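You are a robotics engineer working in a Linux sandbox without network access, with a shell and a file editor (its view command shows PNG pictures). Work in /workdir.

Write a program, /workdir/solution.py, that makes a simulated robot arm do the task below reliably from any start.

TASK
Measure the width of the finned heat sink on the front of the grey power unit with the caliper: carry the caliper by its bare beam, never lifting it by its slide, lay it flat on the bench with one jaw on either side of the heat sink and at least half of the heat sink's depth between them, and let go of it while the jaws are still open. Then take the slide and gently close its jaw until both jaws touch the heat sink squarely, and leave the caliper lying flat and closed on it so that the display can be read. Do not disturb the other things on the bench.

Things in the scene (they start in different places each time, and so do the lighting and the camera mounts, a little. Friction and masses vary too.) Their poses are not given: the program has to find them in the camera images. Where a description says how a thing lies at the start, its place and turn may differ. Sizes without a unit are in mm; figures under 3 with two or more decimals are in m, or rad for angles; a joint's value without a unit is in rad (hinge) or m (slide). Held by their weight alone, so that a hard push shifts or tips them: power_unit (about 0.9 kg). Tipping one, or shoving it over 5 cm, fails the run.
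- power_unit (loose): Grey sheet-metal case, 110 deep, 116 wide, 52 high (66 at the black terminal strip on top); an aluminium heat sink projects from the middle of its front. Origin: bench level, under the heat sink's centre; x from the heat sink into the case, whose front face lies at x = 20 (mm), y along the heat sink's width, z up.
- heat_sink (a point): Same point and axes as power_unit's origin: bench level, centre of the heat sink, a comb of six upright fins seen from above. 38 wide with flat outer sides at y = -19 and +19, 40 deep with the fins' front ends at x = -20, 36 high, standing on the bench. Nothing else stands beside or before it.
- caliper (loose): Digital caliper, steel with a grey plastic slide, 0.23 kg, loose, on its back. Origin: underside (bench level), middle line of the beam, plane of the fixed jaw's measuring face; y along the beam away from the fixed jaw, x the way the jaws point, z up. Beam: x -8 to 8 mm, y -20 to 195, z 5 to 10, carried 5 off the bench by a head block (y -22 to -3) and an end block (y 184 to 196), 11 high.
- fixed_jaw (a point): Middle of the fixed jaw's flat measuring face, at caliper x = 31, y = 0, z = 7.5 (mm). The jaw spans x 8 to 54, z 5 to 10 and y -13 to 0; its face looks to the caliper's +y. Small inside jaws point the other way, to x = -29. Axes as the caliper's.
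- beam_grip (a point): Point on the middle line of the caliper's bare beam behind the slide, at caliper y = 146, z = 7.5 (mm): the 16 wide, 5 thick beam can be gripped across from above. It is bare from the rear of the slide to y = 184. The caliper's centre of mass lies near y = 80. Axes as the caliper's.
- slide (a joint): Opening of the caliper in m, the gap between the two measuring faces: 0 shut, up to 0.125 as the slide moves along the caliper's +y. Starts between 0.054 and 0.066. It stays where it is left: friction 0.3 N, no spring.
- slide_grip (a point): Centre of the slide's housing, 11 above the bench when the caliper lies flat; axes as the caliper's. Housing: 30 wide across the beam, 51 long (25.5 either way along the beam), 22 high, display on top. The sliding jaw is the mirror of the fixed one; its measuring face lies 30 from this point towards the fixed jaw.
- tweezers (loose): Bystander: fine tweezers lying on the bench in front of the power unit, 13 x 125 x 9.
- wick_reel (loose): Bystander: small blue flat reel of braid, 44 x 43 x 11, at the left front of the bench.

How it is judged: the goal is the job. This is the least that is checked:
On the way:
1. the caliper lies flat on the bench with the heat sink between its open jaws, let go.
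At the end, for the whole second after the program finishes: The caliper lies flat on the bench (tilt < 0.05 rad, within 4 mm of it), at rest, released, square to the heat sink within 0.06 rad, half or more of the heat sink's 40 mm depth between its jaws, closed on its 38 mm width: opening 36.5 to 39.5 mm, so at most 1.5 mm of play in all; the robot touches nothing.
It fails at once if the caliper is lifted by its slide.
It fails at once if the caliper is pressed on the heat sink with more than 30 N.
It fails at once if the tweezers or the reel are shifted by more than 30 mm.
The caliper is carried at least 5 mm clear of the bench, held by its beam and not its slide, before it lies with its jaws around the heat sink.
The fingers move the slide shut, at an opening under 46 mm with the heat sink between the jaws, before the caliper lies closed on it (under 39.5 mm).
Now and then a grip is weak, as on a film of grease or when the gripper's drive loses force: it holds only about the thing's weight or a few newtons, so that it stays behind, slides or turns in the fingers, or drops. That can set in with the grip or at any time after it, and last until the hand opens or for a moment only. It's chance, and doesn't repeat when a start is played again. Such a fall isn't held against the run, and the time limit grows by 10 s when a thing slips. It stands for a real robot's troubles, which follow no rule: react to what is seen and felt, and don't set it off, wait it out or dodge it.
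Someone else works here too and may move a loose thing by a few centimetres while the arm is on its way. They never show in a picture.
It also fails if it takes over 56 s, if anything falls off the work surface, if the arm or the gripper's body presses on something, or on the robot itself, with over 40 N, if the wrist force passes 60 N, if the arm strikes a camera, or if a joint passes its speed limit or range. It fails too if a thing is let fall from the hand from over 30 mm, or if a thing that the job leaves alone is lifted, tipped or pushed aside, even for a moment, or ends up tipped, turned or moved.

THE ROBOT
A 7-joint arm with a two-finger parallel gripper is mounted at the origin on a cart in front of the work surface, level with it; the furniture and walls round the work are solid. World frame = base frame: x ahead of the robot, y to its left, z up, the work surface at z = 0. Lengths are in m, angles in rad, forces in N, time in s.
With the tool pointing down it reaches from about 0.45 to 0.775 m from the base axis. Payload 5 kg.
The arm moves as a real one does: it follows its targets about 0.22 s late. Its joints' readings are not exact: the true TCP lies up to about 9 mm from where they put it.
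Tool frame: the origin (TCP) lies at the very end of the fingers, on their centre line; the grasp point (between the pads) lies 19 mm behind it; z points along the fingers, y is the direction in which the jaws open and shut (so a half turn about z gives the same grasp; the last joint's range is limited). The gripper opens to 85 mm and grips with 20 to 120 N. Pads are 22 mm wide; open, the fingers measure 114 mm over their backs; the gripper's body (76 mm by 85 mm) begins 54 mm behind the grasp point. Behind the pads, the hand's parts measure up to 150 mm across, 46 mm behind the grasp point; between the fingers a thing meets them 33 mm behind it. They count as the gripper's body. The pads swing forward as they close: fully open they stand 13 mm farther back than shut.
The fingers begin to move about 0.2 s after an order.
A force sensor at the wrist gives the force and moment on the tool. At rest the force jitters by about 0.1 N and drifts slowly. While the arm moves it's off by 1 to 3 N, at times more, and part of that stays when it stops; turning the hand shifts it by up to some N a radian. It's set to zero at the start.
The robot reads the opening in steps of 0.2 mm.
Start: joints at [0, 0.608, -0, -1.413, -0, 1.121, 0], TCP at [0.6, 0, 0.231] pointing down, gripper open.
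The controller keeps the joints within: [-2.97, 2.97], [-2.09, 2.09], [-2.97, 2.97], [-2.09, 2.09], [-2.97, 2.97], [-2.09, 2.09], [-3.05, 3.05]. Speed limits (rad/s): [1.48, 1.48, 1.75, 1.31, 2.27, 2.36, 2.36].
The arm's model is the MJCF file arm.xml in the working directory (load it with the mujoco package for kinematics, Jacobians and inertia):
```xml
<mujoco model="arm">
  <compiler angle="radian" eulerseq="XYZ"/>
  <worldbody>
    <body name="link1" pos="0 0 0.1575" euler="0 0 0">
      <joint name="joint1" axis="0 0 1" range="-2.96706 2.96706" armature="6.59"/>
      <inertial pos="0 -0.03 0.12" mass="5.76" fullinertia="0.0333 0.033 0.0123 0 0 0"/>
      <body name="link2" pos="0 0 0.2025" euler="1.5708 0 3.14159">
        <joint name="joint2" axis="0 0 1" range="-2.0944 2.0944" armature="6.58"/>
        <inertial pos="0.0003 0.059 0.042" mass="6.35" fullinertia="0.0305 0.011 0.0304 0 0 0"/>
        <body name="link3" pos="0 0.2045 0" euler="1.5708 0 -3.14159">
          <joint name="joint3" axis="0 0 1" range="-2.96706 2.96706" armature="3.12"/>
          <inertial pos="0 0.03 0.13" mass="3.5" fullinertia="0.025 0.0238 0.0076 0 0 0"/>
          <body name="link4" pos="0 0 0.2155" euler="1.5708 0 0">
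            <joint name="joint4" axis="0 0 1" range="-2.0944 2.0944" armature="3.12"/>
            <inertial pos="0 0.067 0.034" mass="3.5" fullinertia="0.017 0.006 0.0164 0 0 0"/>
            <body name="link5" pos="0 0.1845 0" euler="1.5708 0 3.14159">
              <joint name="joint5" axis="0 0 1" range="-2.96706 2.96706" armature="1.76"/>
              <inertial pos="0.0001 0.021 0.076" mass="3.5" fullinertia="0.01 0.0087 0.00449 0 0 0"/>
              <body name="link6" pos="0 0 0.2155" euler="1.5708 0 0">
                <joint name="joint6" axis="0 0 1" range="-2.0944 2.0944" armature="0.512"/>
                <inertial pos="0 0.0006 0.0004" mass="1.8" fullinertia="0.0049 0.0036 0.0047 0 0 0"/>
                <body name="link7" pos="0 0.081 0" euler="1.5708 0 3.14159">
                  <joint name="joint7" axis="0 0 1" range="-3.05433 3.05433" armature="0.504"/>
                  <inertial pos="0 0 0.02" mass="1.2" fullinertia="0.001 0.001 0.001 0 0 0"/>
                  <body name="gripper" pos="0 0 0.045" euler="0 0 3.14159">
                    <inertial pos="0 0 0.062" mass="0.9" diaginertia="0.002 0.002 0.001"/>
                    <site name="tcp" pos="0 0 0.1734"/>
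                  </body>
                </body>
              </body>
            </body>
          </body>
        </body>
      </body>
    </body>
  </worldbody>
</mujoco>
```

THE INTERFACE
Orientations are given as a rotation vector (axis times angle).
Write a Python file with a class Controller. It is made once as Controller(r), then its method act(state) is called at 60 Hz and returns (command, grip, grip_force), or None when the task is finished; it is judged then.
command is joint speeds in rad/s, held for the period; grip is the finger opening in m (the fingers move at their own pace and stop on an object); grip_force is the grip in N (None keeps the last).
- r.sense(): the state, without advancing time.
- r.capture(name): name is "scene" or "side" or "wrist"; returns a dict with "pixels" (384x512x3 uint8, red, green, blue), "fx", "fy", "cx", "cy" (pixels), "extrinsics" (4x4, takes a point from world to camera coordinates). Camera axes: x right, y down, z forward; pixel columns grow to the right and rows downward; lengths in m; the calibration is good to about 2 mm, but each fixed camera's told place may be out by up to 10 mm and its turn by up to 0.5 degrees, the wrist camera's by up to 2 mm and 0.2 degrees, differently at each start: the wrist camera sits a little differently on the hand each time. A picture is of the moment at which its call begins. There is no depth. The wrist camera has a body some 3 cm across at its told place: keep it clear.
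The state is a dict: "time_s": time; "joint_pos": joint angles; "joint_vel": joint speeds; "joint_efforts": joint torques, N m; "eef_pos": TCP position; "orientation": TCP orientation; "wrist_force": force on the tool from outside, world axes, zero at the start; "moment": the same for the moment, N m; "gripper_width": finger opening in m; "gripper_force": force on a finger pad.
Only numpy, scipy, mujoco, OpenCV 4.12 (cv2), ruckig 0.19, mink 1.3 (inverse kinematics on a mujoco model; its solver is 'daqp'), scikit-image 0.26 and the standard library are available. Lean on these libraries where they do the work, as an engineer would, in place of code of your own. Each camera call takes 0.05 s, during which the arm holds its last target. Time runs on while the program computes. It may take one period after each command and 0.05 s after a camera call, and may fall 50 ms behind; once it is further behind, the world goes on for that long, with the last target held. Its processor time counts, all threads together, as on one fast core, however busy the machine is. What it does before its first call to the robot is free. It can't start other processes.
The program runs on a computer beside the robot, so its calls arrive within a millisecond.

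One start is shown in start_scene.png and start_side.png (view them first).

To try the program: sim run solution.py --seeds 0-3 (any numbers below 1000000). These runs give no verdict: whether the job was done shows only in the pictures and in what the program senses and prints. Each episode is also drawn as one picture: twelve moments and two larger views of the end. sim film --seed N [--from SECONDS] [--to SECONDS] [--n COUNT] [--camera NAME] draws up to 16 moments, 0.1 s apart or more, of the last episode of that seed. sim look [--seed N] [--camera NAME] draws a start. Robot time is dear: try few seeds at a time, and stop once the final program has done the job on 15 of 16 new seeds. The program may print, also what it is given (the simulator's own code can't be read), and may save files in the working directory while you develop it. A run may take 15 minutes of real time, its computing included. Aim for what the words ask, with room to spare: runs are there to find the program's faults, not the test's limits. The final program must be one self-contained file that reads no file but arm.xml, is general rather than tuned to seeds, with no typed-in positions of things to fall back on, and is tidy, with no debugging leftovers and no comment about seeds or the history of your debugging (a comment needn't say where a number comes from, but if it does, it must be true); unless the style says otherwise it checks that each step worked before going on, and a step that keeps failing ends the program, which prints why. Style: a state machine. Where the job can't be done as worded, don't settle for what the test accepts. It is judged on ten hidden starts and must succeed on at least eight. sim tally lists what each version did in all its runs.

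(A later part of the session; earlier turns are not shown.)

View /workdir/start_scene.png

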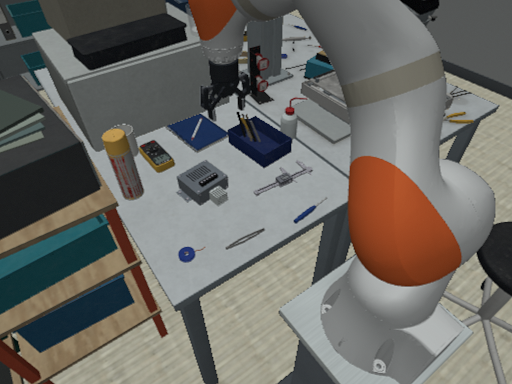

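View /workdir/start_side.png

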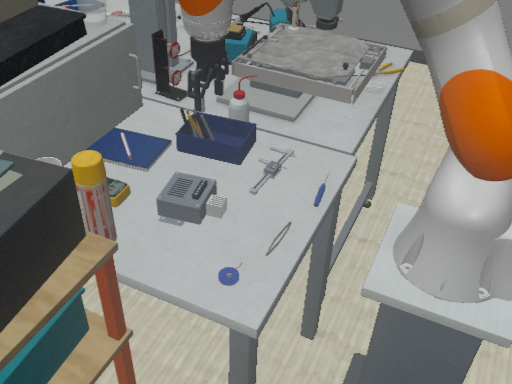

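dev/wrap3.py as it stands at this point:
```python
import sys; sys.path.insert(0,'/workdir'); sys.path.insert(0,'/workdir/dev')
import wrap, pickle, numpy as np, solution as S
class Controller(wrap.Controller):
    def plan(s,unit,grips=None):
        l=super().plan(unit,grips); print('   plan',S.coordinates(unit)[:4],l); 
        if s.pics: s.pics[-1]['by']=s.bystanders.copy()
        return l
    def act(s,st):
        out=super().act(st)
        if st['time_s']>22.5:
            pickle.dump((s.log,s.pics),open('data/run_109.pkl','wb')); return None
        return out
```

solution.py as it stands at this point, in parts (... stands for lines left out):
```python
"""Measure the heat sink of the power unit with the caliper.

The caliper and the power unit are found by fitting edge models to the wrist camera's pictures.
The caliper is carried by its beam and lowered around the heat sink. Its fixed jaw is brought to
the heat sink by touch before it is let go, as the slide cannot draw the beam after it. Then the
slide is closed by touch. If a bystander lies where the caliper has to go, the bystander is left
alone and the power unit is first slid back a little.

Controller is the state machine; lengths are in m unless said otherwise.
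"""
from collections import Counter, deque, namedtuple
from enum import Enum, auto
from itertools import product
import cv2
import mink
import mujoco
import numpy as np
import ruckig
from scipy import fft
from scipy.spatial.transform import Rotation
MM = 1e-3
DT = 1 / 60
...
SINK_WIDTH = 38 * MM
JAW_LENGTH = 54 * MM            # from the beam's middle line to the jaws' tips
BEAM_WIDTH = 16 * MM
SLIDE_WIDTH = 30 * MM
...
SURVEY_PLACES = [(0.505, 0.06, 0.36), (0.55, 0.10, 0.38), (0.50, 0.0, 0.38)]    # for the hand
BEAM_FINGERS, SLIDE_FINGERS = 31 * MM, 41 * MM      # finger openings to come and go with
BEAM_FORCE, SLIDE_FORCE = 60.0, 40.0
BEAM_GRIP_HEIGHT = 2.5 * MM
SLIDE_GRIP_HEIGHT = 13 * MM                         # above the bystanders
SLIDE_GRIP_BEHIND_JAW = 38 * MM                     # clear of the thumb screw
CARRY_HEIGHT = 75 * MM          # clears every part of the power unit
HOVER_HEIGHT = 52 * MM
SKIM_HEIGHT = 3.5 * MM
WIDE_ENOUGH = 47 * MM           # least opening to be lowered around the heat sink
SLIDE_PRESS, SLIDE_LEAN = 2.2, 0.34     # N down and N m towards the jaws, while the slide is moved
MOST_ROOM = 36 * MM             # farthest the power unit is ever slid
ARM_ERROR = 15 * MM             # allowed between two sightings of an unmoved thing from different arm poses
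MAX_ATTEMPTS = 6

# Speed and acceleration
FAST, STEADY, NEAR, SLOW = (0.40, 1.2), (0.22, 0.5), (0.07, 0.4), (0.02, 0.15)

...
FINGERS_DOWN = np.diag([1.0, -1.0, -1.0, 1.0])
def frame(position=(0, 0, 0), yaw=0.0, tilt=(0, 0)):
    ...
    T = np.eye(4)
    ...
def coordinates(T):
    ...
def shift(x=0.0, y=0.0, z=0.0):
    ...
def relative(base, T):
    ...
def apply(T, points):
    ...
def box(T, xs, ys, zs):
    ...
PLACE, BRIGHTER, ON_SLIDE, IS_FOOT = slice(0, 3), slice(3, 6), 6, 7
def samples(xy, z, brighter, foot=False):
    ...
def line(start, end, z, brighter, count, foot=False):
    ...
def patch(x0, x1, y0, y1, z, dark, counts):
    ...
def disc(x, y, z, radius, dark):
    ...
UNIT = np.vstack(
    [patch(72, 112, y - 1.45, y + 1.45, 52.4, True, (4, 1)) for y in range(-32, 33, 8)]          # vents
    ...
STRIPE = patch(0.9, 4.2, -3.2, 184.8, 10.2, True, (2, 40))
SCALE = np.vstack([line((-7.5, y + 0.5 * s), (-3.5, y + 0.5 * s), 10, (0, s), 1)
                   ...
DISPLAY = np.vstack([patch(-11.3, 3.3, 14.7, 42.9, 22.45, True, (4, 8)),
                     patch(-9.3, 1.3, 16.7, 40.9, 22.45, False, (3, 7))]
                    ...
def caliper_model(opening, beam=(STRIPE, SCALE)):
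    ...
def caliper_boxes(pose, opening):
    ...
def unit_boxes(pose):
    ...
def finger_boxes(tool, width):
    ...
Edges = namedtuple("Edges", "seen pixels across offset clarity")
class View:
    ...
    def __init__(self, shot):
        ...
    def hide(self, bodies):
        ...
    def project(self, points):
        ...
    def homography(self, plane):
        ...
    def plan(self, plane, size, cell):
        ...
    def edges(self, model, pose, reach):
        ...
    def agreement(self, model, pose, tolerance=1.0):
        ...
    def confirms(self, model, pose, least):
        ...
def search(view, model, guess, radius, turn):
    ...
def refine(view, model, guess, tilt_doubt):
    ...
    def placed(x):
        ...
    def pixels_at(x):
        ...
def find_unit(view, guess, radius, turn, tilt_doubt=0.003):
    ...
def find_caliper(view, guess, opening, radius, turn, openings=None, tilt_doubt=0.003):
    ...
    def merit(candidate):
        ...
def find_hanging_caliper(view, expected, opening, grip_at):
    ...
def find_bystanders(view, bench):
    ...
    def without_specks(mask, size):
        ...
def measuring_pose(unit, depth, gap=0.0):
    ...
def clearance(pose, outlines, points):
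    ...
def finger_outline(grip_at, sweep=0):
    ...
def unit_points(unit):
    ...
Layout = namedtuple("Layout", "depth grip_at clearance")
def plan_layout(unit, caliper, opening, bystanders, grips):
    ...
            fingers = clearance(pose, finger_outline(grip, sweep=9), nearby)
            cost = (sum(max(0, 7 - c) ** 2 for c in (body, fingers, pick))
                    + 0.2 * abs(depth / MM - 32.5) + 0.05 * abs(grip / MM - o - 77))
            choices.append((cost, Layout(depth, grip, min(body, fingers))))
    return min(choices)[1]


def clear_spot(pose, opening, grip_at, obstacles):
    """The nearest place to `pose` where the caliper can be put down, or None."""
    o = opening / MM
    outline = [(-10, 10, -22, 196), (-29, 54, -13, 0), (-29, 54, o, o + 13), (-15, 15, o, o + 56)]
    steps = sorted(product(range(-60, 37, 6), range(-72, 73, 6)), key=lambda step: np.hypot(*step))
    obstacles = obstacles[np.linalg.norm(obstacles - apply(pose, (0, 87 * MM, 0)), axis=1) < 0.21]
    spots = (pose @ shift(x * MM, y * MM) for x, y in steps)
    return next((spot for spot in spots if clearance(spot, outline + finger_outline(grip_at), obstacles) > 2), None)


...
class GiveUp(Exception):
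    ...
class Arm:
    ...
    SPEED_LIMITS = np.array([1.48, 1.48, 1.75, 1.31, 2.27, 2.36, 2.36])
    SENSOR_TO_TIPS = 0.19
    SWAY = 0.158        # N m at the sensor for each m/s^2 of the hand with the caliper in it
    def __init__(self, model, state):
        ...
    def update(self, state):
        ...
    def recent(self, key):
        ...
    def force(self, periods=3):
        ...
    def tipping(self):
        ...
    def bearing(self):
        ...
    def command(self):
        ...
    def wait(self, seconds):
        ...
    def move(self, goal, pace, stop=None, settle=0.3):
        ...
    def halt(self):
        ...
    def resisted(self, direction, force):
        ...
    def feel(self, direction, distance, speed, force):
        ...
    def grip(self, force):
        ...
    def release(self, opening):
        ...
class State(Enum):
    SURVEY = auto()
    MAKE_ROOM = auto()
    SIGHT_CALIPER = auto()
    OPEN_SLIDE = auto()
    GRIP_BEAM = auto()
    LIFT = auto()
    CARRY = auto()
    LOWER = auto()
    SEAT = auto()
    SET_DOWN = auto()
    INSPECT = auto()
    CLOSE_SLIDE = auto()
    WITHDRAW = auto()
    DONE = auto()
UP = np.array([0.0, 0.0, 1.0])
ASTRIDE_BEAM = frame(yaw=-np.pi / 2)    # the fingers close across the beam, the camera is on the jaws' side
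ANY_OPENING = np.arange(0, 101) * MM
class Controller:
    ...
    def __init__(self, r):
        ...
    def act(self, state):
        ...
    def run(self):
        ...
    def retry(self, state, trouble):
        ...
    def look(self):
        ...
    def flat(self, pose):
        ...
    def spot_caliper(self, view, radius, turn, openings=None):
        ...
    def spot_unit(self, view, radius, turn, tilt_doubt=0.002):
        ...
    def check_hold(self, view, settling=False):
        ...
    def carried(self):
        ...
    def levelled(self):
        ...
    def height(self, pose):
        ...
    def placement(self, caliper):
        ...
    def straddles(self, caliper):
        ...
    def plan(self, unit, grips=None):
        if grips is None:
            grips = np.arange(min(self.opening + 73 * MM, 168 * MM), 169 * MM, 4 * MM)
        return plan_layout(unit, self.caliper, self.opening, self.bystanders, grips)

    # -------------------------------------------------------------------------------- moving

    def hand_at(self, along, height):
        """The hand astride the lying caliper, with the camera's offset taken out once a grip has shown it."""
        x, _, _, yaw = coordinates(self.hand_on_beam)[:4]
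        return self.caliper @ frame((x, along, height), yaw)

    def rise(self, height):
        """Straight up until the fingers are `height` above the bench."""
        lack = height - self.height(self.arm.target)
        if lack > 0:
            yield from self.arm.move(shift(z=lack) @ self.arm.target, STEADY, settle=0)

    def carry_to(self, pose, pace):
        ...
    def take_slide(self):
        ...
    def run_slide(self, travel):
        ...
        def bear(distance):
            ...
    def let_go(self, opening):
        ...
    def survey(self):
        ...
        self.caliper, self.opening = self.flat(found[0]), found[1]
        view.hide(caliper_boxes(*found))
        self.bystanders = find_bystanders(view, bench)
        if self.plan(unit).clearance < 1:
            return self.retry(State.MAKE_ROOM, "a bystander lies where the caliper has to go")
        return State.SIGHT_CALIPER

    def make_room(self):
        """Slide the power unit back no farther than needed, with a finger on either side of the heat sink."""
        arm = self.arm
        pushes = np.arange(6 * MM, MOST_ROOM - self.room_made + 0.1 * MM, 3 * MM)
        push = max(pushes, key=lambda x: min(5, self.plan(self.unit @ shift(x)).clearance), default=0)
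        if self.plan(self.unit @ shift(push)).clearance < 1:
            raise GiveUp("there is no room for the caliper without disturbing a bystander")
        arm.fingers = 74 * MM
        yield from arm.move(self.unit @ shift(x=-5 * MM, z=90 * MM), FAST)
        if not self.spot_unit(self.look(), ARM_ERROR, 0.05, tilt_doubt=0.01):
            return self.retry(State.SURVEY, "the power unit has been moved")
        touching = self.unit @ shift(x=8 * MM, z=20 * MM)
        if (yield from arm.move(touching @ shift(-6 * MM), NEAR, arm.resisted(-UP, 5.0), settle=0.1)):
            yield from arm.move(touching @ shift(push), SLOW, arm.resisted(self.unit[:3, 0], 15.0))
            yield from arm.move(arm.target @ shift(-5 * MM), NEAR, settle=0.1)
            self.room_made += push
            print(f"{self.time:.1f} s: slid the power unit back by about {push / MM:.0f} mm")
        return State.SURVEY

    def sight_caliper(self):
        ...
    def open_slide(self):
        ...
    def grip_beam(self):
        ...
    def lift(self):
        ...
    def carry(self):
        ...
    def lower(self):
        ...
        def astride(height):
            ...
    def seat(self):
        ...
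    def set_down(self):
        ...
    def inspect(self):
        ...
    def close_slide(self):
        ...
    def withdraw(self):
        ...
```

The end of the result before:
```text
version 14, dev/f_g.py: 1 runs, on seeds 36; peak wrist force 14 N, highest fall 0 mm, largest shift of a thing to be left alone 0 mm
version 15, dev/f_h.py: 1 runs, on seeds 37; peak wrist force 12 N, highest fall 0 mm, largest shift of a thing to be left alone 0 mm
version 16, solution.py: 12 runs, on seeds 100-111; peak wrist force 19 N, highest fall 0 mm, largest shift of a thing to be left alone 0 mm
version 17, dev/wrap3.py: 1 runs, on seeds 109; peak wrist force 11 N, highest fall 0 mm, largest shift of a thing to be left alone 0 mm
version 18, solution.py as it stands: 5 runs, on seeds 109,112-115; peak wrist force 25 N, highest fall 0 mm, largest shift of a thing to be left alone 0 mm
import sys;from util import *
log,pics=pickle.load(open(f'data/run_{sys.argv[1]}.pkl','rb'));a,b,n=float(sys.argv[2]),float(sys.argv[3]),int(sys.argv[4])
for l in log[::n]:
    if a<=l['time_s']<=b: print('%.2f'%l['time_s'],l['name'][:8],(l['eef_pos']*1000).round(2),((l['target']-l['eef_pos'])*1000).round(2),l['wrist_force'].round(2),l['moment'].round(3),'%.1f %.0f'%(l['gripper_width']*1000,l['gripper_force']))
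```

```bash
cd /workdir && sim run dev/wrap.py --seeds 115 | tee /tmp/o; T=$(grep -o 'saved .*' /tmp/o | cut -d' ' -f2); python - <<E
import pickle,numpy as np
np.set_printoptions(precision=2,suppress=True,linewidth=170)
log,pics=pickle.load(open('data/run_$T.pkl','rb'))
f=np.array([np.linalg.norm(l['wrist_force']) for l in log]);i=f.argmax()
for l in log[i-45:i+45:3]: print('%.2f'%l['time_s'],l['name'],l['eef_pos']*1000,(l['target']-l['eef_pos'])*1000,l['wrist_force'],l['moment'],'%.1f'%(l['gripper_width']*1000),'%.3f'%l['joint_pos'][3])
print(min(l['joint_pos'][3] for l in log))
E
```

```text
seed 115: ran (30.25 s, 0.63 s of it while the program computed)
  peaks (forces smoothed over 0.04 s; joint_speed as a share of its limit): {'wrist_N': 26.5, 'joint_speed': 0.51}
  printed:
    [0.0] survey
    [1.1] sight_caliper
       cal True [ 0.4191 -0.2826  0.0019 -0.3678 -0.0065 -0.0007] 0.0571 164
    [3.5] grip_beam
       cal True [ 0.4193 -0.2812  0.002  -0.3664 -0.0065 -0.0007] 0.0569 117
       cal True [ 0.4197 -0.2812  0.0016 -0.378  -0.0065 -0.0007] 0.0570 93
    [6.8] lift
       held None [ 0.0005  0.1299  0.0039 -1.5642 -0.0043 -0.    ]
    [7.8] carry
       held None [ 0.0005  0.1299  0.0039 -1.5652 -0.0043  0.    ]
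       unit True [ 0.4498 -0.0104  0.0014  0.1591 -0.0051 -0.0131] [130 130]
    [10.7] lower
       held None [ 0.0005  0.1299  0.0039 -1.565  -0.0043 -0.    ]
       unit True [ 0.4496 -0.0093  0.0016  0.16   -0.0047 -0.013 ] [87 87]
       held None [ 0.0005  0.1299  0.0039 -1.565  -0.0043  0.    ]
    [13.4] seat
    [18.6] inspect
       cal True [ 0.4162 -0.0343  0.0008  0.1584 -0.0047 -0.013 ] 0.0570 123
       unit True [ 0.4497 -0.0097  0.0015  0.1588 -0.0048 -0.0143] [147 152]
    19.6 s: opening 57.0 mm, gap at the fixed jaw 0.0 mm, depth 37.1 mm, skew -0.000 rad, tilt 0.006 rad
    [19.6] close_slide
       cal True [ 0.4161 -0.0339  0.0008  0.1587 -0.0048 -0.0143] 0.0570 115
    [26.9] inspect
       cal True [ 0.4166 -0.0343  0.0008  0.1609 -0.0048 -0.0143] 0.0384 122
       unit True [ 0.4497 -0.0097  0.0016  0.159  -0.0048 -0.015 ] [150 150]
    27.8 s: opening 38.4 mm, gap at the fixed jaw -0.0 mm, depth 37.5 mm, skew 0.002 rad, tilt 0.006 rad
    [27.8] withdraw
    Done: the caliper lies closed on the heat sink, opening 38.4 mm.
    saved 0.452_-0.012
seed 115 drawn, picture: /workdir/pics/film_72_115.png
1 run
21.38 close_slide [401.7   60.07  16.41] [-0.24  0.02 -3.26] [-0.04  0.56 -0.11] [ 0.03 -0.02  0.02] 41.0 -2.082
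21.43 close_slide [401.68  60.09  15.32] [-0.23  0.   -2.17] [0.06 0.19 0.02] [ 0.01 -0.03  0.01] 41.0 -2.082
21.48 close_slide [401.67  60.1   14.56] [-0.22 -0.01 -1.41] [ 0.57  0.07 -0.05] [ 0.02 -0.02  0.01] 41.0 -2.082
21.53 close_slide [401.69  60.1   14.06] [-0.23 -0.01 -0.9 ] [ 0.56  0.37 -0.11] [ 0.02 -0.03  0.01] 41.0 -2.082
21.58 close_slide [401.69  60.11  13.72] [-0.24 -0.02 -0.57] [0.44 0.42 0.12] [ 0.02 -0.03  0.01] 41.0 -2.082
21.63 close_slide [401.69  60.11  13.5 ] [-0.24 -0.02 -0.34] [ 0.17  0.41 -0.12] [ 0.02 -0.02  0.  ] 41.0 -2.082
21.68 close_slide [401.71  60.12  13.37] [-0.26 -0.03 -0.21] [0.16 0.36 0.01] [ 0.02 -0.02  0.01] 41.0 -2.082
21.73 close_slide [401.68  60.12  13.27] [-0.22 -0.03 -0.11] [0.26 0.36 0.01] [ 0.02 -0.03  0.  ] 41.0 -2.082
21.78 close_slide [401.69  60.11  13.22] [-0.24 -0.03 -0.06] [ 0.2   0.49 -0.08] [ 0.03 -0.02  0.01] 41.0 -2.082
21.83 close_slide [401.71  60.12  13.19] [-0.25 -0.03 -0.03] [ 0.17  0.49 -0.09] [ 0.02 -0.02  0.02] 41.0 -2.082
21.88 close_slide [401.72  60.12  13.16] [-0.27 -0.03 -0.  ] [ 0.24  0.32 -0.05] [ 0.02 -0.02  0.01] 41.0 -2.082
21.93 close_slide [401.71  60.12  13.15] [-0.26 -0.03  0.  ] [ 0.23  0.34 -0.07] [ 0.03 -0.02  0.01] 41.0 -2.082
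21.98 close_slide [401.72  60.12  13.15] [-0.27 -0.03  0.01] [ 0.31  0.33 -0.05] [ 0.02 -0.02  0.  ] 41.0 -2.082
22.03 close_slide [401.7   60.13  13.13] [-0.24 -0.04  0.02] [0.35 0.24 0.09] [ 0.03 -0.03  0.  ] 41.0 -2.082
22.08 close_slide [401.7   60.12  13.12] [-0.24 -0.03  0.03] [ 0.32  0.26 -0.1 ] [ 0.02 -0.03  0.  ] 35.1 -2.082
22.13 close_slide [401.66  60.11  13.16] [-0.21 -0.02 -0.01] [-3.18  0.05 31.92] [-0.24  1.59 -0.03] 29.1 -2.082
22.18 close_slide [401.68  60.12  13.29] [-0.22 -0.03 -0.13] [-2.84  0.02 16.01] [-0.08  0.66 -0.02] 29.1 -2.082
22.23 close_slide [401.7   60.12  13.29] [-0.24 -0.04 -0.14] [-2.77 -0.03 16.45] [-0.08  0.67 -0.03] 29.1 -2.082
22.28 close_slide [401.69  60.12  13.29] [-0.24 -0.03 -0.14] [-2.71 -0.09 16.56] [-0.09  0.67 -0.03] 29.1 -2.082
22.33 close_slide [401.69  60.11  13.29] [-0.24 -0.01 -0.1 ] [-2.76 -0.06 16.58] [-0.08  0.69 -0.03] 29.1 -2.082
22.38 close_slide [401.69  60.12  13.3 ] [-0.24 -0.   -0.06] [-2.84 -0.08 16.47] [-0.11  0.68 -0.03] 29.1 -2.082
22.43 close_slide [401.67  60.07  13.29] [-0.23  0.06 -0.01] [-2.63 -1.26 15.83] [-0.36  0.65 -0.03] 29.1 -2.082
22.48 close_slide [401.65  60.07  13.29] [-0.21  0.08  0.04] [-2.76 -1.39 14.51] [-0.4   0.63 -0.04] 29.1 -2.082
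22.53 close_slide [401.65  60.07  13.31] [-0.21  0.09  0.07] [-2.29 -1.31 12.75] [-0.42  0.56 -0.04] 29.1 -2.082
22.58 close_slide [401.64  60.09  13.32] [-0.2   0.08  0.09] [-1.9  -0.95 10.3 ] [-0.42  0.48 -0.04] 28.9 -2.082
22.63 close_slide [401.63  60.11  13.34] [-0.2   0.07  0.11] [-1.65 -0.62  8.14] [-0.36  0.4  -0.05] 28.9 -2.082
22.68 close_slide [401.64  60.13  13.37] [-0.2   0.06  0.1 ] [-1.45 -0.46  6.39] [-0.32  0.35 -0.06] 28.9 -2.082
22.73 close_slide [401.61  60.14  13.37] [-0.17  0.06  0.11] [-1.27 -0.13  4.78] [-0.3   0.29 -0.06] 28.9 -2.082
22.78 close_slide [401.6   60.14  13.39] [-0.17  0.07  0.11] [-1.05 -0.29  3.59] [-0.35  0.24 -0.06] 28.9 -2.082
22.83 close_slide [401.59  60.16  13.41] [-0.15  0.06  0.09] [-0.62 -0.37  2.88] [-0.4   0.23 -0.06] 28.9 -2.082
-2.0825147458749145
```

```bash
cd /workdir && sim run solution.py --seeds 116-121
```

```text
seed 116: ran (30.92 s, 0.66 s of it while the program computed)
  peaks (forces smoothed over 0.04 s; joint_speed as a share of its limit): {'wrist_N': 13.11, 'joint_speed': 0.57}
  printed:
    20.3 s: opening 58.1 mm, gap at the fixed jaw 0.2 mm, depth 31.2 mm, skew 0.001 rad, tilt 0.007 rad
    28.5 s: opening 38.6 mm, gap at the fixed jaw 0.1 mm, depth 31.1 mm, skew 0.000 rad, tilt 0.008 rad
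    Done: the caliper lies closed on the heat sink, opening 38.6 mm.
seed 117: ran (30.6 s, 0.65 s of it while the program computed)
  peaks (forces smoothed over 0.04 s; joint_speed as a share of its limit): {'wrist_N': 16.14, 'joint_speed': 0.55}; upsets: ['caliper was moved 29 mm at 2.8 s']
  printed:
    19.6 s: opening 56.6 mm, gap at the fixed jaw -0.2 mm, depth 32.7 mm, skew -0.000 rad, tilt 0.011 rad
    28.1 s: opening 38.4 mm, gap at the fixed jaw -0.0 mm, depth 32.6 mm, skew 0.001 rad, tilt 0.006 rad
    Done: the caliper lies closed on the heat sink, opening 38.4 mm.
seed 118: ran (31.41 s, 0.66 s of it while the program computed)
  peaks (forces smoothed over 0.04 s; joint_speed as a share of its limit): {'wrist_N': 11.8, 'joint_speed': 0.48}; upsets: ['caliper was moved 15 mm at 2.8 s']
  printed:
    20.3 s: opening 59.7 mm, gap at the fixed jaw -0.0 mm, depth 32.6 mm, skew 0.001 rad, tilt 0.008 rad
    28.9 s: opening 38.4 mm, gap at the fixed jaw -0.1 mm, depth 32.6 mm, skew 0.001 rad, tilt 0.008 rad
    Done: the caliper lies closed on the heat sink, opening 38.4 mm.
seed 119: ran (30.02 s, 0.64 s of it while the program computed)
  peaks (forces smoothed over 0.04 s; joint_speed as a share of its limit): {'wrist_N': 14.64, 'joint_speed': 0.59}; upsets: ['caliper was moved 27 mm at 2.9 s']
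  printed:
    19.3 s: opening 55.9 mm, gap at the fixed jaw 0.0 mm, depth 32.5 mm, skew 0.002 rad, tilt 0.005 rad
    27.6 s: opening 38.4 mm, gap at the fixed jaw -0.0 mm, depth 32.4 mm, skew -0.000 rad, tilt 0.006 rad
    Done: the caliper lies closed on the heat sink, opening 38.4 mm.
seed 120: ran (31.66 s, 0.62 s of it while the program computed)
  peaks (forces smoothed over 0.04 s; joint_speed as a share of its limit): {'wrist_N': 10.71, 'joint_speed': 0.57}
  printed:
    20.1 s: opening 66.2 mm, gap at the fixed jaw -0.1 mm, depth 32.7 mm, skew 0.000 rad, tilt 0.004 rad
    29.2 s: opening 38.3 mm, gap at the fixed jaw -0.1 mm, depth 32.8 mm, skew 0.002 rad, tilt 0.009 rad
    Done: the caliper lies closed on the heat sink, opening 38.3 mm.
seed 121: ran (31.12 s, 0.66 s of it while the program computed)
  peaks (forces smoothed over 0.04 s; joint_speed as a share of its limit): {'wrist_N': 11.29, 'joint_speed': 0.54}; upsets: ['caliper was moved 15 mm at 3.2 s']
  printed:
    20.4 s: opening 56.8 mm, gap at the fixed jaw -0.1 mm, depth 32.7 mm, skew -0.000 rad, tilt 0.008 rad
    28.7 s: opening 38.4 mm, gap at the fixed jaw 0.0 mm, depth 32.7 mm, skew 0.000 rad, tilt 0.008 rad
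    Done: the caliper lies closed on the heat sink, opening 38.4 mm.
seed 116 drawn, picture: /workdir/pics/film_78_116.png
seed 117 drawn, picture: /workdir/pics/film_78_117.png
seed 118 drawn, picture: /workdir/pics/film_78_118.png
seed 119 drawn, picture: /workdir/pics/film_78_119.png
seed 120 drawn, picture: /workdir/pics/film_78_120.png
seed 121 drawn, picture: /workdir/pics/film_78_121.png
6 run
```

```bash
cd /workdir && sim run solution.py --seeds 122-127; sim tally | tail -4
```

```text
seed 122: ran (31.67 s, 0.57 s of it while the program computed)
  peaks (forces smoothed over 0.04 s; joint_speed as a share of its limit): {'wrist_N': 11.06, 'joint_speed': 0.6}; upsets: ['caliper was moved 25 mm at 3.2 s']
  printed:
    20.1 s: opening 65.3 mm, gap at the fixed jaw -0.1 mm, depth 32.7 mm, skew -0.000 rad, tilt 0.008 rad
    29.2 s: opening 38.4 mm, gap at the fixed jaw -0.1 mm, depth 32.6 mm, skew -0.001 rad, tilt 0.007 rad
    Done: the caliper lies closed on the heat sink, opening 38.4 mm.
seed 123: ran (30.89 s, 0.66 s of it while the program computed)
  peaks (forces smoothed over 0.04 s; joint_speed as a share of its limit): {'wrist_N': 12.23, 'joint_speed': 0.61}; upsets: ['caliper was moved 18 mm at 2.5 s']
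  printed:
    19.8 s: opening 64.3 mm, gap at the fixed jaw 0.2 mm, depth 32.8 mm, skew 0.001 rad, tilt 0.009 rad
    28.4 s: opening 38.4 mm, gap at the fixed jaw 0.2 mm, depth 32.8 mm, skew 0.002 rad, tilt 0.006 rad
    Done: the caliper lies closed on the heat sink, opening 38.4 mm.
seed 124: ran (30.45 s, 0.65 s of it while the program computed)
  peaks (forces smoothed over 0.04 s; joint_speed as a share of its limit): {'wrist_N': 13.51, 'joint_speed': 0.52}
  printed:
    19.6 s: opening 59.7 mm, gap at the fixed jaw 0.2 mm, depth 32.6 mm, skew 0.002 rad, tilt 0.005 rad
    28.0 s: opening 38.3 mm, gap at the fixed jaw -0.1 mm, depth 32.6 mm, skew -0.000 rad, tilt 0.010 rad
    Done: the caliper lies closed on the heat sink, opening 38.3 mm.
seed 125: ran (30.88 s, 0.63 s of it while the program computed)
  peaks (forces smoothed over 0.04 s; joint_speed as a share of its limit): {'wrist_N': 11.94, 'joint_speed': 0.53}; upsets: ['caliper was moved 32 mm at 3.0 s']
  printed:
    20.0 s: opening 58.3 mm, gap at the fixed jaw 0.0 mm, depth 32.7 mm, skew 0.000 rad, tilt 0.005 rad
    28.4 s: opening 38.4 mm, gap at the fixed jaw -0.1 mm, depth 32.5 mm, skew -0.002 rad, tilt 0.008 rad
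    Done: the caliper lies closed on the heat sink, opening 38.4 mm.
seed 126: ran (2.86 s, 0.39 s of it while the program computed)
  peaks (forces smoothed over 0.04 s; joint_speed as a share of its limit): {'wrist_N': 2.6, 'joint_speed': 0.45}
  printed:
    1.1 s: a bystander lies where the caliper has to go; next MAKE_ROOM
    Giving up: there is no room for the caliper without disturbing a bystander.
seed 127: ran (2.87 s, 0.4 s of it while the program computed)
  peaks (forces smoothed over 0.04 s; joint_speed as a share of its limit): {'wrist_N': 2.59, 'joint_speed': 0.45}
  printed:
    1.1 s: a bystander lies where the caliper has to go; next MAKE_ROOM
    Giving up: there is no room for the caliper without disturbing a bystander.
seed 122 drawn, picture: /workdir/pics/film_84_122.png
seed 123 drawn, picture: /workdir/pics/film_84_123.png
seed 124 drawn, picture: /workdir/pics/film_84_124.png
seed 125 drawn, picture: /workdir/pics/film_84_125.png
seed 126 drawn, picture: /workdir/pics/film_84_126.png
seed 127 drawn, picture: /workdir/pics/film_84_127.png
6 run
version 15, dev/f_h.py: 1 runs, on seeds 37; peak wrist force 12 N, highest fall 0 mm, largest shift of a thing to be left alone 0 mm
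version 16, solution.py: 12 runs, on seeds 100-111; peak wrist force 19 N, highest fall 0 mm, largest shift of a thing to be left alone 0 mm
version 17, dev/wrap3.py: 1 runs, on seeds 109; peak wrist force 11 N, highest fall 0 mm, largest shift of a thing to be left alone 0 mm
version 18, solution.py as it stands: 17 runs, on seeds 109,112-127; peak wrist force 25 N, highest fall 0 mm, largest shift of a thing to be left alone 0 mm
```

```bash
cd /workdir && sed -i "s/if st\['time_s'\]>22.5:/if out is None or st['time_s']>22.5:/; s#'data/run_109.pkl'#'data/run_b%.3f.pkl'%s.unit[0,3]#" dev/wrap3.py && sim run dev/wrap3.py --seeds 126,127; ls data | grep run_b; cat dev/tsurvey.py; cat util.py dev/util.py 2>/dev/null
```

```text
seed 126: ran (2.88 s, 0.41 s of it while the program computed)
  peaks (forces smoothed over 0.04 s; joint_speed as a share of its limit): {'wrist_N': 2.6, 'joint_speed': 0.45}
  printed:
    [0.0] survey
       plan [0.4776 0.1378 0.004  0.2396] Layout(depth=np.float64(0.035500000000000004), grip_at=np.float64(0.13410413381993075), clearance=np.float64(-8.967088477255238))
    1.1 s: a bystander lies where the caliper has to go; next MAKE_ROOM
    [1.1] make_room
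       plan [0.4834 0.1392 0.004  0.2396] Layout(depth=np.float64(0.037), grip_at=np.float64(0.13410413381993075), clearance=np.float64(-8.870086071742769))
       plan [0.4863 0.1399 0.004  0.2396] Layout(depth=np.float64(0.034), grip_at=np.float64(0.13410413381993075), clearance=np.float64(-8.870086071742769))
       plan [0.4892 0.1406 0.004  0.2396] Layout(depth=np.float64(0.031), grip_at=np.float64(0.13410413381993075), clearance=np.float64(-8.870086071742769))
       plan [0.4921 0.1414 0.004  0.2396] Layout(depth=np.float64(0.028), grip_at=np.float64(0.13410413381993075), clearance=np.float64(-8.870086071742769))
       plan [0.495  0.1421 0.004  0.2396] Layout(depth=np.float64(0.034), grip_at=np.float64(0.13410413381993075), clearance=np.float64(-8.971505697057117))
       plan [0.498  0.1428 0.004  0.2396] Layout(depth=np.float64(0.035500000000000004), grip_at=np.float64(0.13410413381993075), clearance=np.float64(-8.951480287626538))
       plan [0.5009 0.1435 0.004  0.2396] Layout(depth=np.float64(0.0325), grip_at=np.float64(0.13410413381993075), clearance=np.float64(-8.951480287626538))
       plan [0.5038 0.1442 0.004  0.2396] Layout(depth=np.float64(0.037), grip_at=np.float64(0.13410413381993075), clearance=np.float64(-8.900363992403562))
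       plan [0.5067 0.1449 0.004  0.2396] Layout(depth=np.float64(0.034), grip_at=np.float64(0.13410413381993075), clearance=np.float64(-8.900363992403562))
       plan [0.5096 0.1456 0.004  0.2396] Layout(depth=np.float64(0.037), grip_at=np.float64(0.13410413381993075), clearance=np.float64(-6.010738467787094))
       plan [0.5125 0.1463 0.004  0.2396] Layout(depth=np.float64(0.037), grip_at=np.float64(0.13410413381993075), clearance=np.float64(-3.0107384677870916))
       plan [0.5125 0.1463 0.004  0.2396] Layout(depth=np.float64(0.037), grip_at=np.float64(0.13410413381993075), clearance=np.float64(-3.0107384677870916))
    Giving up: there is no room for the caliper without disturbing a bystander.
    saved x
seed 127: ran (2.83 s, 0.37 s of it while the program computed)
  peaks (forces smoothed over 0.04 s; joint_speed as a share of its limit): {'wrist_N': 2.59, 'joint_speed': 0.45}
  printed:
    [0.0] survey
       plan [0.465  0.1153 0.0038 0.2018] Layout(depth=np.float64(0.028), grip_at=np.float64(0.1349640632697163), clearance=np.float64(-3.6210482950116045))
    1.1 s: a bystander lies where the caliper has to go; next MAKE_ROOM
    [1.1] make_room
       plan [0.4709 0.1165 0.0038 0.2018] Layout(depth=np.float64(0.028), grip_at=np.float64(0.1349640632697163), clearance=np.float64(-6.4017129871770635))
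       plan [0.4738 0.1171 0.0038 0.2018] Layout(depth=np.float64(0.034), grip_at=np.float64(0.1349640632697163), clearance=np.float64(-8.5138561022055))
       plan [0.4768 0.1177 0.0038 0.2018] Layout(depth=np.float64(0.031), grip_at=np.float64(0.1349640632697163), clearance=np.float64(-8.5138561022055))
       plan [0.4797 0.1183 0.0038 0.2018] Layout(depth=np.float64(0.028), grip_at=np.float64(0.1349640632697163), clearance=np.float64(-8.5138561022055))
       plan [0.4826 0.1189 0.0038 0.2018] Layout(depth=np.float64(0.035500000000000004), grip_at=np.float64(0.1349640632697163), clearance=np.float64(-8.579622486396257))
       plan [0.4856 0.1195 0.0038 0.2018] Layout(depth=np.float64(0.0325), grip_at=np.float64(0.1349640632697163), clearance=np.float64(-8.579622486396257))
       plan [0.4885 0.1201 0.0038 0.2018] Layout(depth=np.float64(0.037), grip_at=np.float64(0.1349640632697163), clearance=np.float64(-8.397977285758522))
       plan [0.4915 0.1207 0.0038 0.2018] Layout(depth=np.float64(0.037), grip_at=np.float64(0.1349640632697163), clearance=np.float64(-7.5742084693915785))
       plan [0.4944 0.1213 0.0038 0.2018] Layout(depth=np.float64(0.037), grip_at=np.float64(0.1349640632697163), clearance=np.float64(-6.553484161118973))
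       plan [0.4973 0.1219 0.0039 0.2018] Layout(depth=np.float64(0.037), grip_at=np.float64(0.1349640632697163), clearance=np.float64(-4.963964927066002))
       plan [0.5003 0.1225 0.0039 0.2018] Layout(depth=np.float64(0.035500000000000004), grip_at=np.float64(0.1349640632697163), clearance=np.float64(-3.946764494015156))
       plan [0.5003 0.1225 0.0039 0.2018] Layout(depth=np.float64(0.035500000000000004), grip_at=np.float64(0.1349640632697163), clearance=np.float64(-3.946764494015156))
    Giving up: there is no room for the caliper without disturbing a bystander.
    saved x
seed 126 drawn, picture: /workdir/pics/film_86_126.png
seed 127 drawn, picture: /workdir/pics/film_86_127.png
2 run
run_b0.465.pkl
run_b0.478.pkl
import sys,glob,time; sys.path.insert(0,'.')
from util import pickle,rect
from solution import *
ims=[]
P=[pickle.load(open(f,'rb'))[1][0] for f in sorted(glob.glob('data/sv_*'))+sorted(glob.glob('data/run_*'))]
for n,p in enumerate(P):
    st=p['st']
    tool=np.eye(4);tool[:3,:3]=Rotation.from_rotvec(st['orientation']).as_matrix();tool[:3,3]=st['eef_pos']
    view=View(p);view.hide(finger_boxes(tool,.085))
    in_view=np.r_[view.eye[:2],0]-(.03,.01,0)
    unit=find_unit(view,frame(in_view+(0,.08,0)),.19,.6,.005)
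    tilt=coordinates(unit)[4:];bench=frame(unit[:3,3],0,tilt);view.hide(unit_boxes(unit))
    guess = bench @ frame(np.r_[in_view[:2] - unit[:2, 3], 0] - (0.03, 0.16, 0), -0.15)
    found=find_caliper(view,guess,.06,.2,.8,ANY_OPENING)
    view.hide(caliper_boxes(*found));by=find_bystanders(view,bench)
    L=plan_layout(unit,found[0],found[1],by,np.arange(found[1]+.073,.169,.004));print(n,'%.1f %.0f %.0f'%(L[0]*1e3,L[1]*1e3-found[1]*1e3,L[2]),end=' | ')
    im=p['pixels'][...,::-1].copy();u,v=view.project(by).round().astype(int).T;im[v,u]=(0,255,0);ims.append(im[:270])
ims=ims[3:5]+ims[9:12]+ims[13:14]+ims[19:20]+ims[22:];ims=ims[:20];ims+=[ims[0]*0]*(-len(ims)%4)
cv2.imwrite('pics/a.png',np.vstack([np.hstack(ims[i:i+4]) for i in range(0,len(ims),4)]))
import pickle,numpy as np,cv2
from scipy.spatial.transform import Rotation as Rot
np.set_printoptions(precision=4,suppress=True,linewidth=160)
def load(k): return pickle.load(open(f'data/probe{k}.pkl','rb'))[1]
def back(p,u,v,z):
    T=np.linalg.inv(p['extrinsics']); d=T[:3,:3]@[(u-p['cx'])/p['fx'],(v-p['cy'])/p['fy'],1]
    return T[:3,3]+d*(z-T[2,3])/d[2]
def rect(p,pose,z,xr,yr,s=6,grid=True):
    # columns = object y, rows = object x (downwards); mm
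    X,Y=np.meshgrid(np.arange(xr[0],xr[1],1/s),np.arange(yr[0],yr[1],1/s),indexing='ij')
    P=np.stack([X,Y,X*0+z],-1)/1000@pose[:3,:3].T+pose[:3,3]
    C=P@p['extrinsics'][:3,:3].T+p['extrinsics'][:3,3]
    im=cv2.remap(p['pixels'][...,::-1].copy(),(C[...,0]/C[...,2]*p['fx']+p['cx']).astype('f4'),(C[...,1]/C[...,2]*p['fy']+p['cy']).astype('f4'),cv2.INTER_CUBIC)
    im=cv2.convertScaleAbs(im,alpha=1.5)
    if grid:
        for x in range(xr[0]//10*10+10,xr[1],10):
            cv2.putText(im,str(x),(0,int((x-xr[0])*s)+4),0,.4,(0,0,255))
            for y in range(yr[0]//10*10+10,yr[1],10): cv2.circle(im,(int((y-yr[0])*s),int((x-xr[0])*s)),1,(0,0,255),-1)
        for y in range(yr[0]//10*10+10,yr[1],10): cv2.putText(im,str(y),(int((y-yr[0])*s)-10,12),0,.4,(0,0,255))
    return im
def pose(x,y,yaw,z=0):
    T=np.eye(4);T[:3,:3]=Rot.from_euler('z',yaw).as_matrix();T[:3,3]=x,y,z;return T
```

```bash
cd /workdir && cat > dev/blocked.py <<'E'
import sys; sys.path.insert(0,'.')
from util import pickle,rect,cv2,np
from solution import *
ims=[]
for t in sys.argv[1:]:
    p=pickle.load(open(f'data/run_{t}.pkl','rb'))[1][0]; st=p['st']
    tool=np.eye(4);tool[:3,:3]=Rotation.from_rotvec(st['orientation']).as_matrix();tool[:3,3]=st['eef_pos']
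    view=View(p);view.hide(finger_boxes(tool,.085))
    m=np.r_[view.eye[:2],0]-(.04,0,0)
    unit=find_unit(view,frame(m+(0,.08,0)),.19,.6,.005)
    s=3;xr=(-130,60);yr=(-130,230)
    im=rect(p,unit,5,xr,yr,s,False)
    def px(P): q=apply(np.linalg.inv(unit),P)*1e3; return np.c_[(q[:,1]-yr[0])*s,(q[:,0]-xr[0])*s].round().astype(np.int32)
    for u,v in px(p['by']): cv2.circle(im,(int(u),int(v)),1,(0,255,0),-1)
    pose=measuring_pose(unit,.0325)
    for x0,x1,y0,y1 in [(-8,8,-22,196),(-29,54,-13,0),(-29,54,38,51),(-15,15,42,94)]:
        cv2.polylines(im,[px(apply(pose,np.array([(x0,y0,5),(x1,y0,5),(x1,y1,5),(x0,y1,5)])/1e3))],True,(0,0,255))
    ims.append(im)
cv2.imwrite('pics/a.png',np.vstack(ims))
E
python dev/blocked.py b0.478 b0.465
```

View /workdir/pics/a.png

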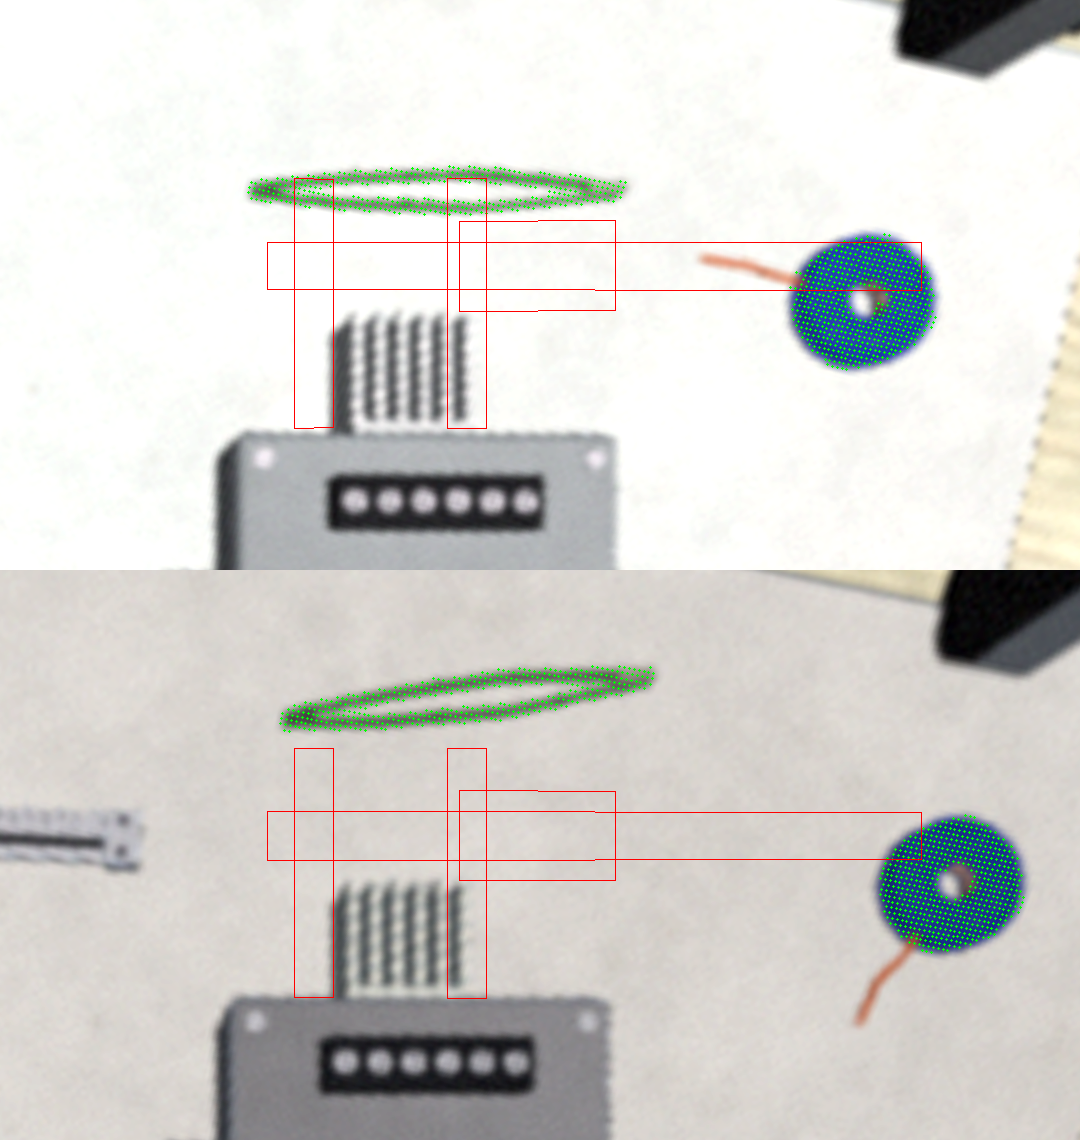

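```bash
cd /workdir && cp solution.py dev/v18.py && python - <<'E'
s=open('solution.py').read()
s=s.replace("alone and the power unit is first slid back a little.","alone and the power unit is first slid back, and if need be turned, a little.")
s=s.replace("MOST_ROOM = 36 * MM             # farthest the power unit is ever slid","MOST_ROOM = 38 * MM             # farthest any corner of the power unit is ever slid")
s=s.replace('''def clear_spot(''','''UNIT_OUTLINE = [(20, 130, -58, 58), (45, 124, -80, 80)]     # case and flanges


def pushes(farthest):
    """Moves the power unit can make when pushed from the front, and how far its corners go; shortest first."""
    middle, tightest_turn = shift(70 * MM), 65 * MM
    corners = box(np.eye(4), (20, 130), (-58, 58), (0,))
    found = []
    for back, share in product(np.arange(6 * MM, farthest, 3 * MM), np.linspace(-1, 1, 7)):
        half_turn = frame(yaw=share * back / tightest_turn / 2)
        move = middle @ half_turn @ shift(back) @ half_turn @ np.linalg.inv(middle)
        found.append((move, np.linalg.norm(apply(move, corners) - corners, axis=1).max()))
    return sorted((push for push in found if push[1] <= farthest), key=lambda push: push[1])


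def clear_spot(''')
a=s.index("    def make_room(self):"); b=s.index("        arm.fingers = 74 * MM")
s=s[:a]+'''    def make_room(self):
        """Push the power unit no farther than needed, with a finger on either side of the heat sink."""
        arm = self.arm
        push, travel = self.choose_push()
'''+s[b:]
s=s.replace('''        touching = self.unit @ shift(x=8 * MM, z=20 * MM)
        if (yield from arm.move(touching @ shift(-6 * MM), NEAR, arm.resisted(-UP, 5.0), settle=0.1)):
            yield from arm.move(touching @ shift(push), SLOW, arm.resisted(self.unit[:3, 0], 15.0))
''','''        touching = shift(x=8 * MM, z=20 * MM)
        if (yield from arm.move(self.unit @ touching @ shift(-6 * MM), NEAR, arm.resisted(-UP, 5.0), settle=0.1)):
            yield from arm.move(self.unit @ push @ touching, SLOW, arm.resisted(self.unit[:3, 0], 15.0))
''')
s=s.replace('''            self.room_made += push
            print(f"{self.time:.1f} s: slid the power unit back by about {push / MM:.0f} mm")
''','''            self.room_made += travel
            print(f"{self.time:.1f} s: slid the power unit by up to {travel / MM:.0f} mm "
                  f"and turned it by about {abs(coordinates(push)[3]):.2f} rad")
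''')
s=s.replace('''        return plan_layout(unit, self.caliper, self.opening, self.bystanders, grips)
''','''        return plan_layout(unit, self.caliper, self.opening, self.bystanders, grips)

    def choose_push(self):
        """The shortest push of the power unit that gives the caliper 5 mm of room, or else the most room."""
        others = np.vstack([self.bystanders, *caliper_boxes(self.caliper, self.opening)])
        best, most_room = None, 1
        for push, travel in pushes(MOST_ROOM - self.room_made):
            moved = self.unit @ push
            if clearance(moved, UNIT_OUTLINE, others) > 0 and (room := self.plan(moved).clearance) > most_room:
                best, most_room = (push, travel), room
            if most_room >= 5:
                break
        if best is None:
            raise GiveUp("there is no room for the caliper without disturbing a bystander")
        return best
''')
open('solution.py','w').write(s)
E
cat > dev/tpush.py <<'E'
import sys,glob,time; sys.path.insert(0,'.')
from util import pickle
from solution import *
np.set_printoptions(precision=3,suppress=True)
F=sorted(glob.glob('data/sv_*'))+sorted(glob.glob('data/run_*'))
for f in F:
    p=pickle.load(open(f,'rb'))[1][0]; st=p['st']
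    tool=np.eye(4);tool[:3,:3]=Rotation.from_rotvec(st['orientation']).as_matrix();tool[:3,3]=st['eef_pos']
    view=View(p);view.hide(finger_boxes(tool,.085))
    m=np.r_[view.eye[:2],0]-(.04,0,0)
    unit=find_unit(view,frame(m+(0,.08,0)),.19,.6,.005)
    bench=frame(unit[:3,3],0,coordinates(unit)[4:]);view.hide(unit_boxes(unit))
    found=find_caliper(view,bench @ frame(np.r_[m[:2] - unit[:2, 3], 0] - (0.03, 0.16, 0), -0.15),.06,.2,.8,ANY_OPENING)
    view.hide(caliper_boxes(*found))
    c=Controller.__new__(Controller);c.unit=unit;c.caliper,c.opening=found;c.bystanders=find_bystanders(view,bench);c.room_made=0
    P=pushes(MOST_ROOM); ok=sum(clearance(unit@m_,UNIT_OUTLINE,c.bystanders)>0 for m_,_ in P)
    r=c.plan(unit).clearance; out=''
    if r<1:
        t=time.process_time()
        try: m_,tr=c.choose_push(); out=f'{coordinates(m_)[[0,1,3]]} travel {tr:.3f} room {c.plan(unit@m_).clearance:.1f}'
        except GiveUp: out='GIVEUP'
        out+=' %.2fs'%(time.process_time()-t)
    print(f[5:],coordinates(unit)[[0,1,3]],'room %.0f'%r,'case %.0f'%clearance(unit,UNIT_OUTLINE,c.bystanders),ok,len(P),out)
E
python dev/tpush.py; awk 'length>120' solution.py
```

```text
sv_1799221829554305939.pkl [0.582 0.04  0.042] room 84 case 68 49 49 
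sv_1799221829686323541.pkl [ 0.547  0.031 -0.207] room 57 case 27 49 49 
sv_1799221829744532498.pkl [ 0.585  0.159 -0.207] room 89 case 163 49 49 
sv_1799221829886751389.pkl [0.442 0.222 0.224] room -4 case 66 49 49 [ 0.006  0.004 -0.062] travel 0.010 room 6.0 0.03s
sv_1799221834179102533.pkl [0.458 0.105 0.14 ] room -8 case 78 49 49 [0.015 0.    0.   ] travel 0.015 room 7.0 0.07s
sv_1799221834196947162.pkl [ 0.59   0.122 -0.111] room 84 case 137 49 49 
sv_1799221834374040672.pkl [ 0.567  0.136 -0.138] room 91 case 143 49 49 
sv_1799221834604533218.pkl [ 0.548  0.091 -0.069] room 49 case 107 49 49 
sv_1799221838694639234.pkl [0.568 0.154 0.137] room 53 case 138 49 49 
sv_1799221838823857446.pkl [ 0.589  0.061 -0.181] room 108 case 66 49 49 
sv_1799221839037187134.pkl [ 0.421  0.179 -0.239] room -14 case 27 49 49 [0.021 0.    0.   ] travel 0.021 room 5.9 0.10s
sv_1799221839408903132.pkl [ 0.476  0.25  -0.163] room -8 case 70 49 49 [0.021 0.    0.   ] travel 0.021 room 5.3 0.10s
sv_1799221843233439744.pkl [ 0.548  0.076 -0.128] room 59 case 86 49 49 
sv_1799221843287489380.pkl [ 0.567 -0.022  0.175] room 43 case 16 49 49 
sv_1799221843355900226.pkl [ 0.533  0.184 -0.231] room 8 case 75 49 49 
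sv_1799221844262711772.pkl [ 0.532  0.154 -0.079] room 27 case 117 49 49 
sv_1799221847638718381.pkl [ 0.525  0.167 -0.213] room 57 case 136 49 49 
sv_1799221847658272380.pkl [ 0.611  0.058 -0.078] room 111 case 80 49 49 
sv_1799221848369450777.pkl [ 0.588  0.15  -0.225] room 102 case 151 49 49 
sv_1799221849848837689.pkl [0.621 0.024 0.011] room 82 case 51 49 49 
sv_1799221852599306625.pkl [0.597 0.104 0.075] room 117 case 135 49 49 
sv_1799221852969094603.pkl [ 0.519  0.188 -0.206] room 36 case 73 49 49 
sv_1799221853749151957.pkl [ 0.543  0.157 -0.197] room 43 case 119 49 49 
sv_1799221854888653089.pkl [0.572 0.042 0.006] room 100 case 65 49 49 
run_0.421_0.179.pkl [ 0.421  0.179 -0.24 ] room -14 case 27 49 49 [0.021 0.    0.   ] travel 0.021 room 6.2 0.09s
run_0.439_0.081.pkl [ 0.439  0.081 -0.056] room -14 case 67 49 49 [0.027 0.    0.   ] travel 0.027 room 7.9 0.14s
run_0.442_0.221.pkl [0.442 0.221 0.224] room -5 case 65 49 49 [ 0.006  0.004 -0.062] travel 0.010 room 5.4 0.03s
run_0.452_-0.012.pkl [ 0.452 -0.012  0.159] room 2 case 42 49 49 
run_0.458_0.105.pkl [0.458 0.105 0.14 ] room -8 case 78 49 49 [0.015 0.    0.   ] travel 0.015 room 6.8 0.06s
run_0.477_0.249.pkl [ 0.477  0.249 -0.163] room -8 case 71 49 49 [0.021 0.    0.   ] travel 0.021 room 5.8 0.10s
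run_0.488_0.204.pkl [0.488 0.204 0.225] room 35 case 126 49 49 
run_0.500_0.143.pkl [0.5   0.143 0.074] room 13 case 61 49 49 
run_0.526_0.011.pkl [0.526 0.011 0.047] room 72 case 40 49 49 
run_0.547_0.057.pkl [0.547 0.057 0.092] room 45 case 93 49 49 
run_0.557_0.173.pkl [ 0.557  0.173 -0.244] room 66 case 137 49 49 
run_0.559_0.149.pkl [ 0.559  0.149 -0.128] room 94 case 153 49 49 
run_0.564_0.111.pkl [ 0.564  0.111 -0.018] room 57 case 134 49 49 
run_0.584_0.159.pkl [ 0.584  0.159 -0.207] room 88 case 156 49 49 
run_0.612_0.156.pkl [ 0.612  0.156 -0.094] room 73 case 33 49 49 
run_109.pkl [ 0.46   0.24  -0.087] room -7 case 44 49 49 [0.015 0.    0.   ] travel 0.015 room 6.2 0.05s
run_b0.465.pkl [0.465 0.115 0.202] room -4 case 83 49 49 [ 0.006 -0.006  0.092] travel 0.013 room 6.2 0.06s
run_b0.478.pkl [0.478 0.138 0.24 ] room -9 case 60 49 49 [ 0.02   0.017 -0.277] travel 0.038 room 4.4 0.20s
run_x.pkl [0.478 0.138 0.24 ] room -9 case 60 49 49 [ 0.02   0.017 -0.277] travel 0.038 room 4.4 0.20s
```

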